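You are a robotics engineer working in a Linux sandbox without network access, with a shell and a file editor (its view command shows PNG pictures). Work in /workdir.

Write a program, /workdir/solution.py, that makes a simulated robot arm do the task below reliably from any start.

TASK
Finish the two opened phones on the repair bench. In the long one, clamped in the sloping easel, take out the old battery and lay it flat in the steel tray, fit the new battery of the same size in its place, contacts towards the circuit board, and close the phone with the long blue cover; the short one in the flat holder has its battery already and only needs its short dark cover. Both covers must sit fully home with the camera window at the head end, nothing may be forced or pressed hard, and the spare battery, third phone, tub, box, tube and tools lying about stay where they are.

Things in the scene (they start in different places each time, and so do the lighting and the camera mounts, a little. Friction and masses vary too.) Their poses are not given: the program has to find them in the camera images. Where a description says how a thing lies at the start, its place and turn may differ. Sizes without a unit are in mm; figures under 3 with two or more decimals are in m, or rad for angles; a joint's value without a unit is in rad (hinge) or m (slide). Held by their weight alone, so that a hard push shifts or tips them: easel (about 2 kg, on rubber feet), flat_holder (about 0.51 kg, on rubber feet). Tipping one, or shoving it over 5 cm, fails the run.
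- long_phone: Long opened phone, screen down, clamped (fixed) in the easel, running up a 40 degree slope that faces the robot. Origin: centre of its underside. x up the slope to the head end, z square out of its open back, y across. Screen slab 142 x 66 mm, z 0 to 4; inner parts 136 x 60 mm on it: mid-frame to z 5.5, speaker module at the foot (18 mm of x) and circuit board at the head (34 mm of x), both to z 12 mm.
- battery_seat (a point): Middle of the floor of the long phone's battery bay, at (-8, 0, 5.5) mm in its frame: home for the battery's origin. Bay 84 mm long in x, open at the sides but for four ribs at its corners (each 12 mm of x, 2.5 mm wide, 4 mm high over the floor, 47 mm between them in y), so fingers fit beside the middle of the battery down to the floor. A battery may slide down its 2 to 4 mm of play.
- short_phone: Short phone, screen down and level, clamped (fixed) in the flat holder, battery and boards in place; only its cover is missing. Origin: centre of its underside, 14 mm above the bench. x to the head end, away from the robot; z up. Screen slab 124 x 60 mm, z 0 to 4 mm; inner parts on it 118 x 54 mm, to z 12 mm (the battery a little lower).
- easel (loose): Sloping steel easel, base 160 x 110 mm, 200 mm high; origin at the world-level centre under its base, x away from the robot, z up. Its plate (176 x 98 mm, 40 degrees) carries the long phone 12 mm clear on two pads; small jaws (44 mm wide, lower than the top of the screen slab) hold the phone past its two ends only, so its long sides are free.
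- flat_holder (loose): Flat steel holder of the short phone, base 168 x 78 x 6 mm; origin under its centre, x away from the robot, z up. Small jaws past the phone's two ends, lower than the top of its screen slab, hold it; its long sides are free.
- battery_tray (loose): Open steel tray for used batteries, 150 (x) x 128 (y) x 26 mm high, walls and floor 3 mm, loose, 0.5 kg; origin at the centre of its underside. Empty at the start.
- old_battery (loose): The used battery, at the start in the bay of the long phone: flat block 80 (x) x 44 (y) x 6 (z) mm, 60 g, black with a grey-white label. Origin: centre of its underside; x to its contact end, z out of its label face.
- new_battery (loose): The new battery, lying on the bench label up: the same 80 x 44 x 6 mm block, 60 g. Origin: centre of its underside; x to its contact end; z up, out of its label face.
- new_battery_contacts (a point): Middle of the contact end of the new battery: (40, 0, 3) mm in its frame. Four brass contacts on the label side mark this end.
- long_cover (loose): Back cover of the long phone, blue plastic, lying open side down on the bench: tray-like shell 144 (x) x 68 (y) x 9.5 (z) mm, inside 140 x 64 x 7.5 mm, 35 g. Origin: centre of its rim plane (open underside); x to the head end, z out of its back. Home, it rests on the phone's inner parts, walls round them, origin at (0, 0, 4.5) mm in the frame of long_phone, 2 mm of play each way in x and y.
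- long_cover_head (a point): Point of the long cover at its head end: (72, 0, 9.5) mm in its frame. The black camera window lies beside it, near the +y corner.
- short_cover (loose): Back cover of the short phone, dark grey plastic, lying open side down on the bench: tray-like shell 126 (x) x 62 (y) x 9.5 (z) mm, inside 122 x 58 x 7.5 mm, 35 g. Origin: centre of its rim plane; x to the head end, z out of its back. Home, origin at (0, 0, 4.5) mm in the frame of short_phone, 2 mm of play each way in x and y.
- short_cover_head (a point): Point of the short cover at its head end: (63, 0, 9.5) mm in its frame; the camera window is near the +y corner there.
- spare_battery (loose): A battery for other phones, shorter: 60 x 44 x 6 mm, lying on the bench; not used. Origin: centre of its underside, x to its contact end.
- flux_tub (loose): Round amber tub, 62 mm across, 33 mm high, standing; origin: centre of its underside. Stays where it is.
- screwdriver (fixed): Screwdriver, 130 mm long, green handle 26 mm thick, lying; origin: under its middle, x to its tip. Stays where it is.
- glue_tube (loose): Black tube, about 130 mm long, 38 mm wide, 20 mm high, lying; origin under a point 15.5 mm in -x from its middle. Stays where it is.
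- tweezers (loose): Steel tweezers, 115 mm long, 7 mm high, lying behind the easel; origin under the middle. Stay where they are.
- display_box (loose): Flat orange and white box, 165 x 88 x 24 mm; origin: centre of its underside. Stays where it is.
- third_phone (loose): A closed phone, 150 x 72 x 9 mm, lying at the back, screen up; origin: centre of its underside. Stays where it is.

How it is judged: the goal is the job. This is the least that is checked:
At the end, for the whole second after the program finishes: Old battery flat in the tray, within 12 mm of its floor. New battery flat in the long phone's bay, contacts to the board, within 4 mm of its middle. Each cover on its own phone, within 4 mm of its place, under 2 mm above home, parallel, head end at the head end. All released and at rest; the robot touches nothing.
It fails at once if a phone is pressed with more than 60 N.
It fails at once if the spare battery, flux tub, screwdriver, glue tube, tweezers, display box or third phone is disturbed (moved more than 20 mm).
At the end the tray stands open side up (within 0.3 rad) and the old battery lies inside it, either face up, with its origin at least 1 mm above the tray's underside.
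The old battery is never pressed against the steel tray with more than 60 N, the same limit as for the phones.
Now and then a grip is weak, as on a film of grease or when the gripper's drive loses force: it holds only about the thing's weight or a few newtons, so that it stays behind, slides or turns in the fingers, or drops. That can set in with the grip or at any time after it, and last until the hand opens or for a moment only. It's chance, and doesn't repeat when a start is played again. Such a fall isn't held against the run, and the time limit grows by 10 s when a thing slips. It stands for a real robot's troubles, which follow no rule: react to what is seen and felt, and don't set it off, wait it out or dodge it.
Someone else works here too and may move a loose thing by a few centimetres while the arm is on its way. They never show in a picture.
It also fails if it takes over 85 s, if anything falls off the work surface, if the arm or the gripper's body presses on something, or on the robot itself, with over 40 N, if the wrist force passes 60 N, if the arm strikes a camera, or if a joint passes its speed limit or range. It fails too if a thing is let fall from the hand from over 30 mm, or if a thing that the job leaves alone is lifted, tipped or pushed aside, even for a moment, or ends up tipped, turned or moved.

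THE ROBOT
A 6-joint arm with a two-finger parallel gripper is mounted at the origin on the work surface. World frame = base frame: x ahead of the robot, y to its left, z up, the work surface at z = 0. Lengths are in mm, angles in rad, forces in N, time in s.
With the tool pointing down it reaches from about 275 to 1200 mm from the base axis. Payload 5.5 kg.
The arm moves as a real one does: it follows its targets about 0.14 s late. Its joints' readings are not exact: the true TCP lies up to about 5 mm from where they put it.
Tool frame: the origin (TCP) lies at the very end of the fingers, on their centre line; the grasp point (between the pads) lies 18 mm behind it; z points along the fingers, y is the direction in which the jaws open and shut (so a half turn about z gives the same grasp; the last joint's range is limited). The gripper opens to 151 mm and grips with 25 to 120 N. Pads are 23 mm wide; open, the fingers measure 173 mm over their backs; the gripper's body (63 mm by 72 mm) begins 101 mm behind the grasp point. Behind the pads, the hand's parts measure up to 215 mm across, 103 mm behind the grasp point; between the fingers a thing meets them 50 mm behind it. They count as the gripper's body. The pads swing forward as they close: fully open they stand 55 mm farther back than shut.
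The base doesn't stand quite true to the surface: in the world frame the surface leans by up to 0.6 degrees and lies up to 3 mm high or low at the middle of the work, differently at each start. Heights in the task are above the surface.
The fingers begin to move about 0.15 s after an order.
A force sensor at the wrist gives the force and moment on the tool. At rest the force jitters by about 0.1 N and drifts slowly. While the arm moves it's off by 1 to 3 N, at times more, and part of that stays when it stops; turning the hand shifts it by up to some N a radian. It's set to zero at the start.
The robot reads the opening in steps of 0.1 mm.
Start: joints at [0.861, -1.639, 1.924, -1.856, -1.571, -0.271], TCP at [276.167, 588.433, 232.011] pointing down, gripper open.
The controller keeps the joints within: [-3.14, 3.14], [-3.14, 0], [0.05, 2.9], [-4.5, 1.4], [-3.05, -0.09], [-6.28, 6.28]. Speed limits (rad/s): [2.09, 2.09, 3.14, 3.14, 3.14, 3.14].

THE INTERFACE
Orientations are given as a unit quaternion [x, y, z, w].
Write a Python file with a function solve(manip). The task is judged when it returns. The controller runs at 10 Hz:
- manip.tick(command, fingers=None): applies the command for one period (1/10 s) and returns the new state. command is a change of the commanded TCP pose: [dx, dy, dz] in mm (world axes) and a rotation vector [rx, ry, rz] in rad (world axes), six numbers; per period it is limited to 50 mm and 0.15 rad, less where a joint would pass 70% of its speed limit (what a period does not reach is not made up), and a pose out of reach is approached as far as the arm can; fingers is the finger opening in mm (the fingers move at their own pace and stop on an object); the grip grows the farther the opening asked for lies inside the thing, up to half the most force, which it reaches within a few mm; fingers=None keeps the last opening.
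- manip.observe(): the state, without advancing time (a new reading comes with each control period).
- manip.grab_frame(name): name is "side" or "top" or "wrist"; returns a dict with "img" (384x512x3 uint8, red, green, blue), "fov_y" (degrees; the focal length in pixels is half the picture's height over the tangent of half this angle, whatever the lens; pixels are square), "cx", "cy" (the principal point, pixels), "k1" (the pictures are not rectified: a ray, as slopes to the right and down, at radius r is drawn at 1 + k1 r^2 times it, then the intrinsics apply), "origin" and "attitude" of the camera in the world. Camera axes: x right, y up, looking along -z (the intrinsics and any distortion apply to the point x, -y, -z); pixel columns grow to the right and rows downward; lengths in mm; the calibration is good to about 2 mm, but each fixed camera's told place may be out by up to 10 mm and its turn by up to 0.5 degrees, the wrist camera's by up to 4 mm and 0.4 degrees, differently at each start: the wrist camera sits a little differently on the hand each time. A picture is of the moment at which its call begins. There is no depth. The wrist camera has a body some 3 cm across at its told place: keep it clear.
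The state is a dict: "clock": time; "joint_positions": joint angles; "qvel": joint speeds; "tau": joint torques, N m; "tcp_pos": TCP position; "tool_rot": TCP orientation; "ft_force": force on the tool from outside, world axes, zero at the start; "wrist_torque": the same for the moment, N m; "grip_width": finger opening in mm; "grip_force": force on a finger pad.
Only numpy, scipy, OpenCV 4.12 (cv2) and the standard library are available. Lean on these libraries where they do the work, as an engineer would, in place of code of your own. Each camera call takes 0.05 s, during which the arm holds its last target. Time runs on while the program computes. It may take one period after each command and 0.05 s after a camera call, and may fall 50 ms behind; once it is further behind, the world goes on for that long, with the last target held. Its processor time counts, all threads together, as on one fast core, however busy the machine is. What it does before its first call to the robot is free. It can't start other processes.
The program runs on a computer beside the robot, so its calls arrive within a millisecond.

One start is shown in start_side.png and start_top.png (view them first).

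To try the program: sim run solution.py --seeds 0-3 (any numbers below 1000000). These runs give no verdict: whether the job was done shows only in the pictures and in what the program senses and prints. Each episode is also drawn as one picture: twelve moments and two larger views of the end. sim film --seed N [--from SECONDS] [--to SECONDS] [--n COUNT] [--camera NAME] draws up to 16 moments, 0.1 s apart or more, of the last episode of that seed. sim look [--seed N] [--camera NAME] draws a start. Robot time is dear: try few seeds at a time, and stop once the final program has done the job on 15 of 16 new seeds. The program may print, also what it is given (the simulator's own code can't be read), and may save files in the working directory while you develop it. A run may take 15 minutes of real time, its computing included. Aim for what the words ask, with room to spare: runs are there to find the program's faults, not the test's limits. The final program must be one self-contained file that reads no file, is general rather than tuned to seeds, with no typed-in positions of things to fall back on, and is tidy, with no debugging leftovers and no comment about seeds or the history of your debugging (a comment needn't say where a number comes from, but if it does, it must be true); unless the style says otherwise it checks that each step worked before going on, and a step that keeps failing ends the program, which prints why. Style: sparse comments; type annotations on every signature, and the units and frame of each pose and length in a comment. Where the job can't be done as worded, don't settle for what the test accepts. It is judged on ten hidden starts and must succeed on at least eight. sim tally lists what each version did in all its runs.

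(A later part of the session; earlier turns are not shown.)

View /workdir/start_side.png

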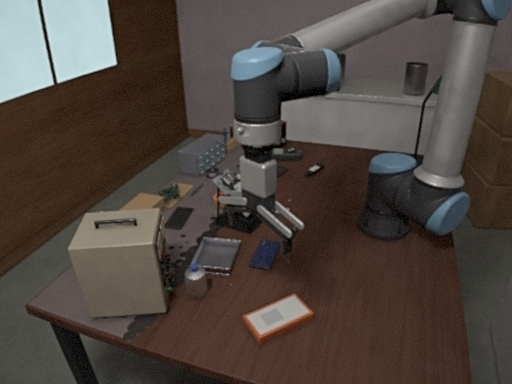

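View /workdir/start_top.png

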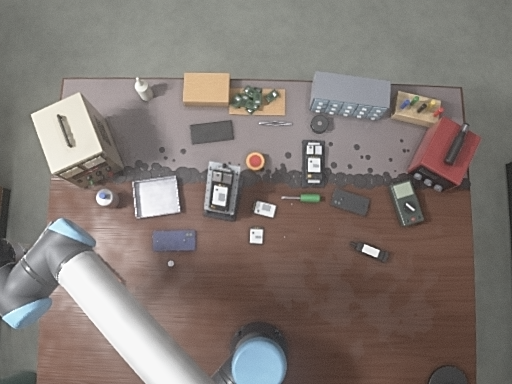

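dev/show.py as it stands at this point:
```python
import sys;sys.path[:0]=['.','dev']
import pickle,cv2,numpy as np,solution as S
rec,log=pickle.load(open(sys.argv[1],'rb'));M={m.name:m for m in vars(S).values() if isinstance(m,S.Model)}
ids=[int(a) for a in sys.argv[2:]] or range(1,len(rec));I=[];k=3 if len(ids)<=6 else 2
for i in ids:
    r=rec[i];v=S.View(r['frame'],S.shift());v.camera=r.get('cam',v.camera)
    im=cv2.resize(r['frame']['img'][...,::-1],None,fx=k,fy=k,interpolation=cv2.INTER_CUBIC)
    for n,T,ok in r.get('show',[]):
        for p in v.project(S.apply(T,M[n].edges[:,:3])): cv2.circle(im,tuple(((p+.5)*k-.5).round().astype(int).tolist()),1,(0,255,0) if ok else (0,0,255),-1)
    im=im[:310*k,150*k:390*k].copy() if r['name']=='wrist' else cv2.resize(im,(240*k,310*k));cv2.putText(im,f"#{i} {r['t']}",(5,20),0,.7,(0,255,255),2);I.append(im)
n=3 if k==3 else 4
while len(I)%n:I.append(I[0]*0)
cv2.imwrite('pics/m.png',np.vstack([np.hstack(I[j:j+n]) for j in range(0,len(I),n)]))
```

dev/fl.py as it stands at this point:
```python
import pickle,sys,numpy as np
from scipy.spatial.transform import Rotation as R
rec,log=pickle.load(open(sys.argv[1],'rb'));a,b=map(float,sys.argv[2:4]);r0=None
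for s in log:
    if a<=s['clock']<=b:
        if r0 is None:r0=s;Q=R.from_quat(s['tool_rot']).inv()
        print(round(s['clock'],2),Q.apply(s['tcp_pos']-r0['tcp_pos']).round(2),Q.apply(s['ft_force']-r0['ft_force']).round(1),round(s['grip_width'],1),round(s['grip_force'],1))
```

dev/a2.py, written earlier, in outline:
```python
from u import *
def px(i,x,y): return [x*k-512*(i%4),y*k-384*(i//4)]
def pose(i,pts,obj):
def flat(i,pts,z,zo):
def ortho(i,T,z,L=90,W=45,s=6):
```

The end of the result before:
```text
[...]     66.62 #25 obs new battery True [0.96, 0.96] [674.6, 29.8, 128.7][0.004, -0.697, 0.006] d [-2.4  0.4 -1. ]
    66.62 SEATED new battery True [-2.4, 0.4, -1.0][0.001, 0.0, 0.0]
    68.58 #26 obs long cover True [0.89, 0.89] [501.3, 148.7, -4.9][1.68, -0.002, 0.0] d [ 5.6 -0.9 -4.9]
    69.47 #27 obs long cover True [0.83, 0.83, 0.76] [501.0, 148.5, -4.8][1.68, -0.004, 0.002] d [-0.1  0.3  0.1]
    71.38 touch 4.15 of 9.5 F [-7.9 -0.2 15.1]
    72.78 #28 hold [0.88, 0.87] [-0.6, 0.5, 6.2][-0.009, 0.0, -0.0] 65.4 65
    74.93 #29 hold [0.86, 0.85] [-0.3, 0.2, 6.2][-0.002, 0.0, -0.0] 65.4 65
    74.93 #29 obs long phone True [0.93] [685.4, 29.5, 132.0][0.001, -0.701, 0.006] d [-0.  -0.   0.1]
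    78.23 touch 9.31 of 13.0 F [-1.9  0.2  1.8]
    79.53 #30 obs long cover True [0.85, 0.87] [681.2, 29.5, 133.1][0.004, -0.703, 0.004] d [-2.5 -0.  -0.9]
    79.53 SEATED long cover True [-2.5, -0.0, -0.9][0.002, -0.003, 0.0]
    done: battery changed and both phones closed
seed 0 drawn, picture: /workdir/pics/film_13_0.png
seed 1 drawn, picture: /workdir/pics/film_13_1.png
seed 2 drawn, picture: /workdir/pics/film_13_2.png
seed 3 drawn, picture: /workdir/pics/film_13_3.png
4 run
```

```bash
cd /workdir; python3 dev/show.py data/run_8bb3f6.pkl 14 15 16 17 18 19; python3 dev/fl.py data/run_8bb3f6.pkl 37.6 39.4; python3 dev/fl.py data/run_8bb3f6.pkl 47 50.2; sim film --seed 3 --from 46.5 --to 50 --n 12 --camera wrist
```

View /workdir/pics/m.png

```text
37.67 [0. 0. 0.] [0. 0. 0.] 54.0 9.2
37.77 [ 0.01  0.01 -0.08] [2.2 0.7 7.3] 54.0 5.6
37.87 [-0.02 -0.02 -0.82] [ 8.   2.3 18.5] 54.0 0.0
37.97 [ 0.02  0.01 -1.82] [ 7.9  2.3 18.3] 54.0 0.0
38.07 [ 0.07  0.03 -2.27] [ 8.   2.5 18.4] 47.6 0.0
38.17 [ 0.    0.   -2.48] [ 7.8  2.7 18.6] 45.0 0.0
38.27 [ 0.47  0.26 -3.31] [6.  1.6 0.9] 40.3 60.2
38.37 [ 0.56  0.29 -3.53] [ 8.9  3.1 14.4] 40.2 61.9
38.47 [ 0.5   0.27 -3.54] [ 8.9  3.1 14.5] 40.2 61.9
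38.57 [ 0.06  0.04 -3.9 ] [ 8.1  2.5 19.7] 40.1 61.9
38.67 [-0.22 -0.1  -7.02] [ 8.2  2.5 19.6] 40.1 61.9
38.77 [ -1.26  -0.65 -12.57] [ 9.3  3.3 41. ] 39.8 65.0
38.87 [ -1.7   -0.9  -19.29] [ 6.6  2.7 34.6] 39.5 63.9
38.97 [ -1.44  -0.7  -24.36] [ 5.4  1.7 29.9] 39.4 63.3
39.07 [ -1.39  -0.65 -26.33] [ 5.   2.2 29.2] 39.4 63.2
39.17 [ -1.39  -0.63 -26.9 ] [ 5.1  2.4 28.8] 39.4 63.1
39.27 [ -1.45  -0.65 -27.03] [ 5.1  2.3 28.9] 39.3 63.1
39.37 [ -1.46  -0.65 -27.07] [ 5.   2.2 28.9] 39.3 63.1
47.02 [0. 0. 0.] [0. 0. 0.] 39.1 65.3
47.12 [-0.18 -0.    0.38] [ 0.2 -0.  -0.4] 39.1 65.3
47.23 [-0.37 -0.02  0.76] [ 0.6 -0.1 -1.1] 39.1 65.2
47.33 [-0.55 -0.02  1.14] [ 0.8  0.1 -1.8] 39.1 65.2
47.42 [-0.67 -0.03  1.47] [ 2.3  0.1 -6.5] 39.1 65.8
47.52 [-0.74 -0.    1.48] [ 2.2 -0.3 -6.8] 39.1 66.0
47.62 [-0.66  0.06  1.2 ] [ 0.8 -0.5 -2.4] 39.1 65.3
47.73 [-0.65  0.07  1.34] [ 1.9 -0.8 -4. ] 39.1 65.5
47.83 [-0.83  0.16  1.49] [-0.1  0.1  0.6] 45.5 0.0
47.92 [-0.92  0.21  1.57] [-0.2 -0.1  0.9] 54.0 0.0
48.02 [-0.91  0.29  0.98] [-0.4 -0.   1.2] 54.0 0.0
48.12 [-0.91  0.25 -1.61] [-0.2 -0.   0.7] 54.0 0.0
48.23 [-1.06  0.3  -4.65] [-0.5 -0.2  0.7] 54.0 0.0
48.33 [-1.21  0.44 -6.48] [-0.8 -0.5  1. ] 54.0 0.0
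48.42 [-1.18  0.77 -8.05] [-0.8 -0.5  1.3] 54.0 0.0
48.52 [ -0.97   0.96 -10.16] [-0.8 -0.5  1.1] 54.0 0.0
48.62 [ -0.65   0.99 -12.75] [-0.5  0.1  0.6] 54.0 0.0
48.73 [ -0.44   0.96 -15.52] [-0.7  0.1  1. ] 54.0 0.0
48.83 [ -0.41   0.94 -18.35] [-0.5 -0.2  1.4] 54.0 0.0
48.92 [ -0.35   0.94 -21.36] [-0.7 -0.3  1.4] 54.0 0.0
49.02 [ -0.34   0.93 -24.6 ] [-1.4  0.2  1.5] 54.0 0.0
49.12 [  0.06   0.9  -28.25] [-0.7  0.6  1.7] 54.0 0.0
49.23 [  0.83   0.68 -31.85] [0.2 0.2 1.6] 54.0 0.0
49.33 [  1.35   0.43 -34.37] [0.8 0.1 1.6] 54.0 0.0
49.42 [  1.24   0.24 -35.54] [ 0.3 -0.2  1.8] 54.0 0.0
49.52 [  0.94   0.17 -35.95] [-0.5 -0.2  1.7] 54.0 0.0
49.62 [  0.78   0.15 -36.09] [-0.5  0.   1.8] 54.0 0.0
49.73 [  0.73   0.15 -36.12] [-0.4  0.   1.9] 54.0 0.0
49.83 [  0.71   0.14 -36.14] [-0.3  0.1  1.9] 54.0 0.0
49.92 [  0.69   0.15 -36.14] [-0.4  0.1  1.7] 54.0 0.0
50.02 [  0.69   0.15 -36.14] [-0.4  0.1  1.8] 54.0 0.0
50.12 [  0.69   0.15 -36.14] [-0.4  0.2  1.8] 54.0 0.0
picture: /workdir/pics/part_0_3.png
```

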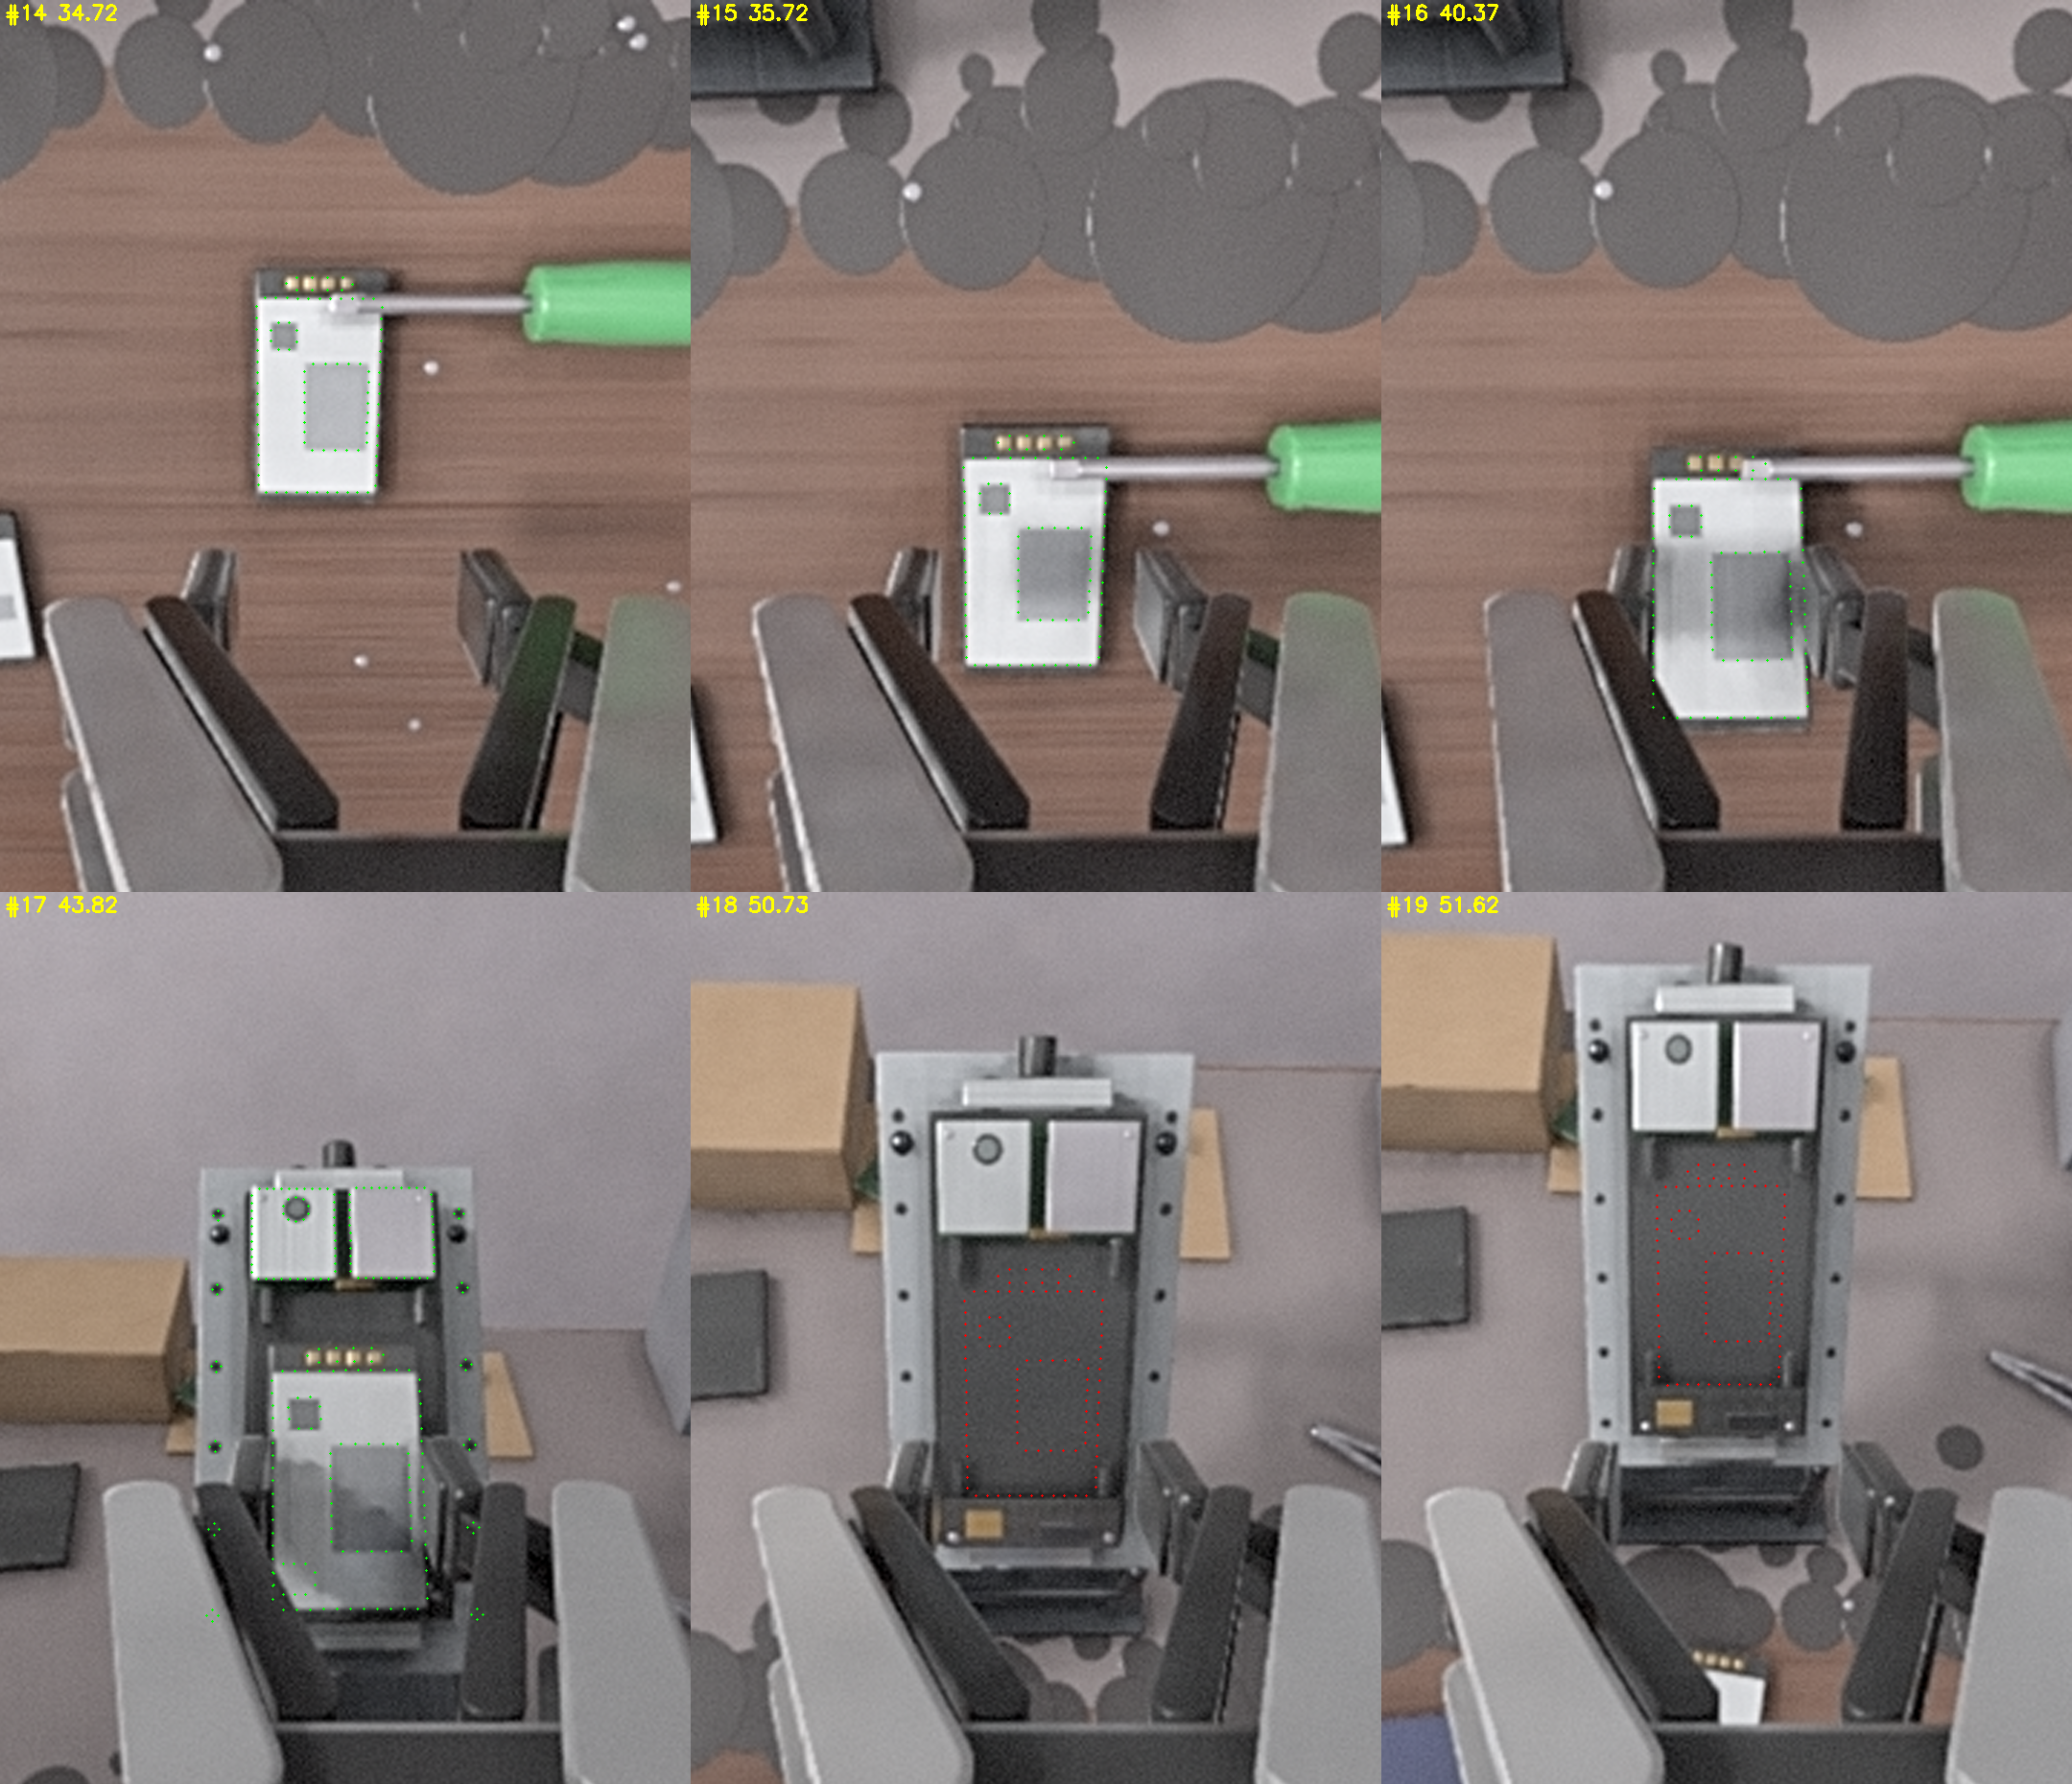

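```bash
cd /workdir; cat > dev/a5.py <<'E'
from a2 import *
import a2
t,o0,s=pickle.load(open('data/s0.pkl','rb'))
f=o0[4][0];P=hit(f,[[129,143],[271,144]],13);print(P)
d=P[0]-P[1];T=np.eye(4);T[:3,:3]=R.from_euler('z',np.arctan2(d[1],d[0])).as_matrix();T[:3,3]=P.mean(0)-[0,0,13]
o[0]=(0,f,0);a=grid(ortho(0,T,13));o[0]=(0,t,0);b=grid(ortho(0,T,13));print(a[250:290,200:300].mean((0,1)),b[200:340,200:300].max((0,1)))
cv2.imwrite('pics/m.png',np.vstack([a,b]))
E
python3 dev/a5.py
```

View /workdir/pics/m.png

```text
[[ 508.65966766  -69.5466548    13.        ]
 [ 507.79745063 -202.24092677   13.        ]]
[148.885   203.48075 135.83825] [156 213 255]
```

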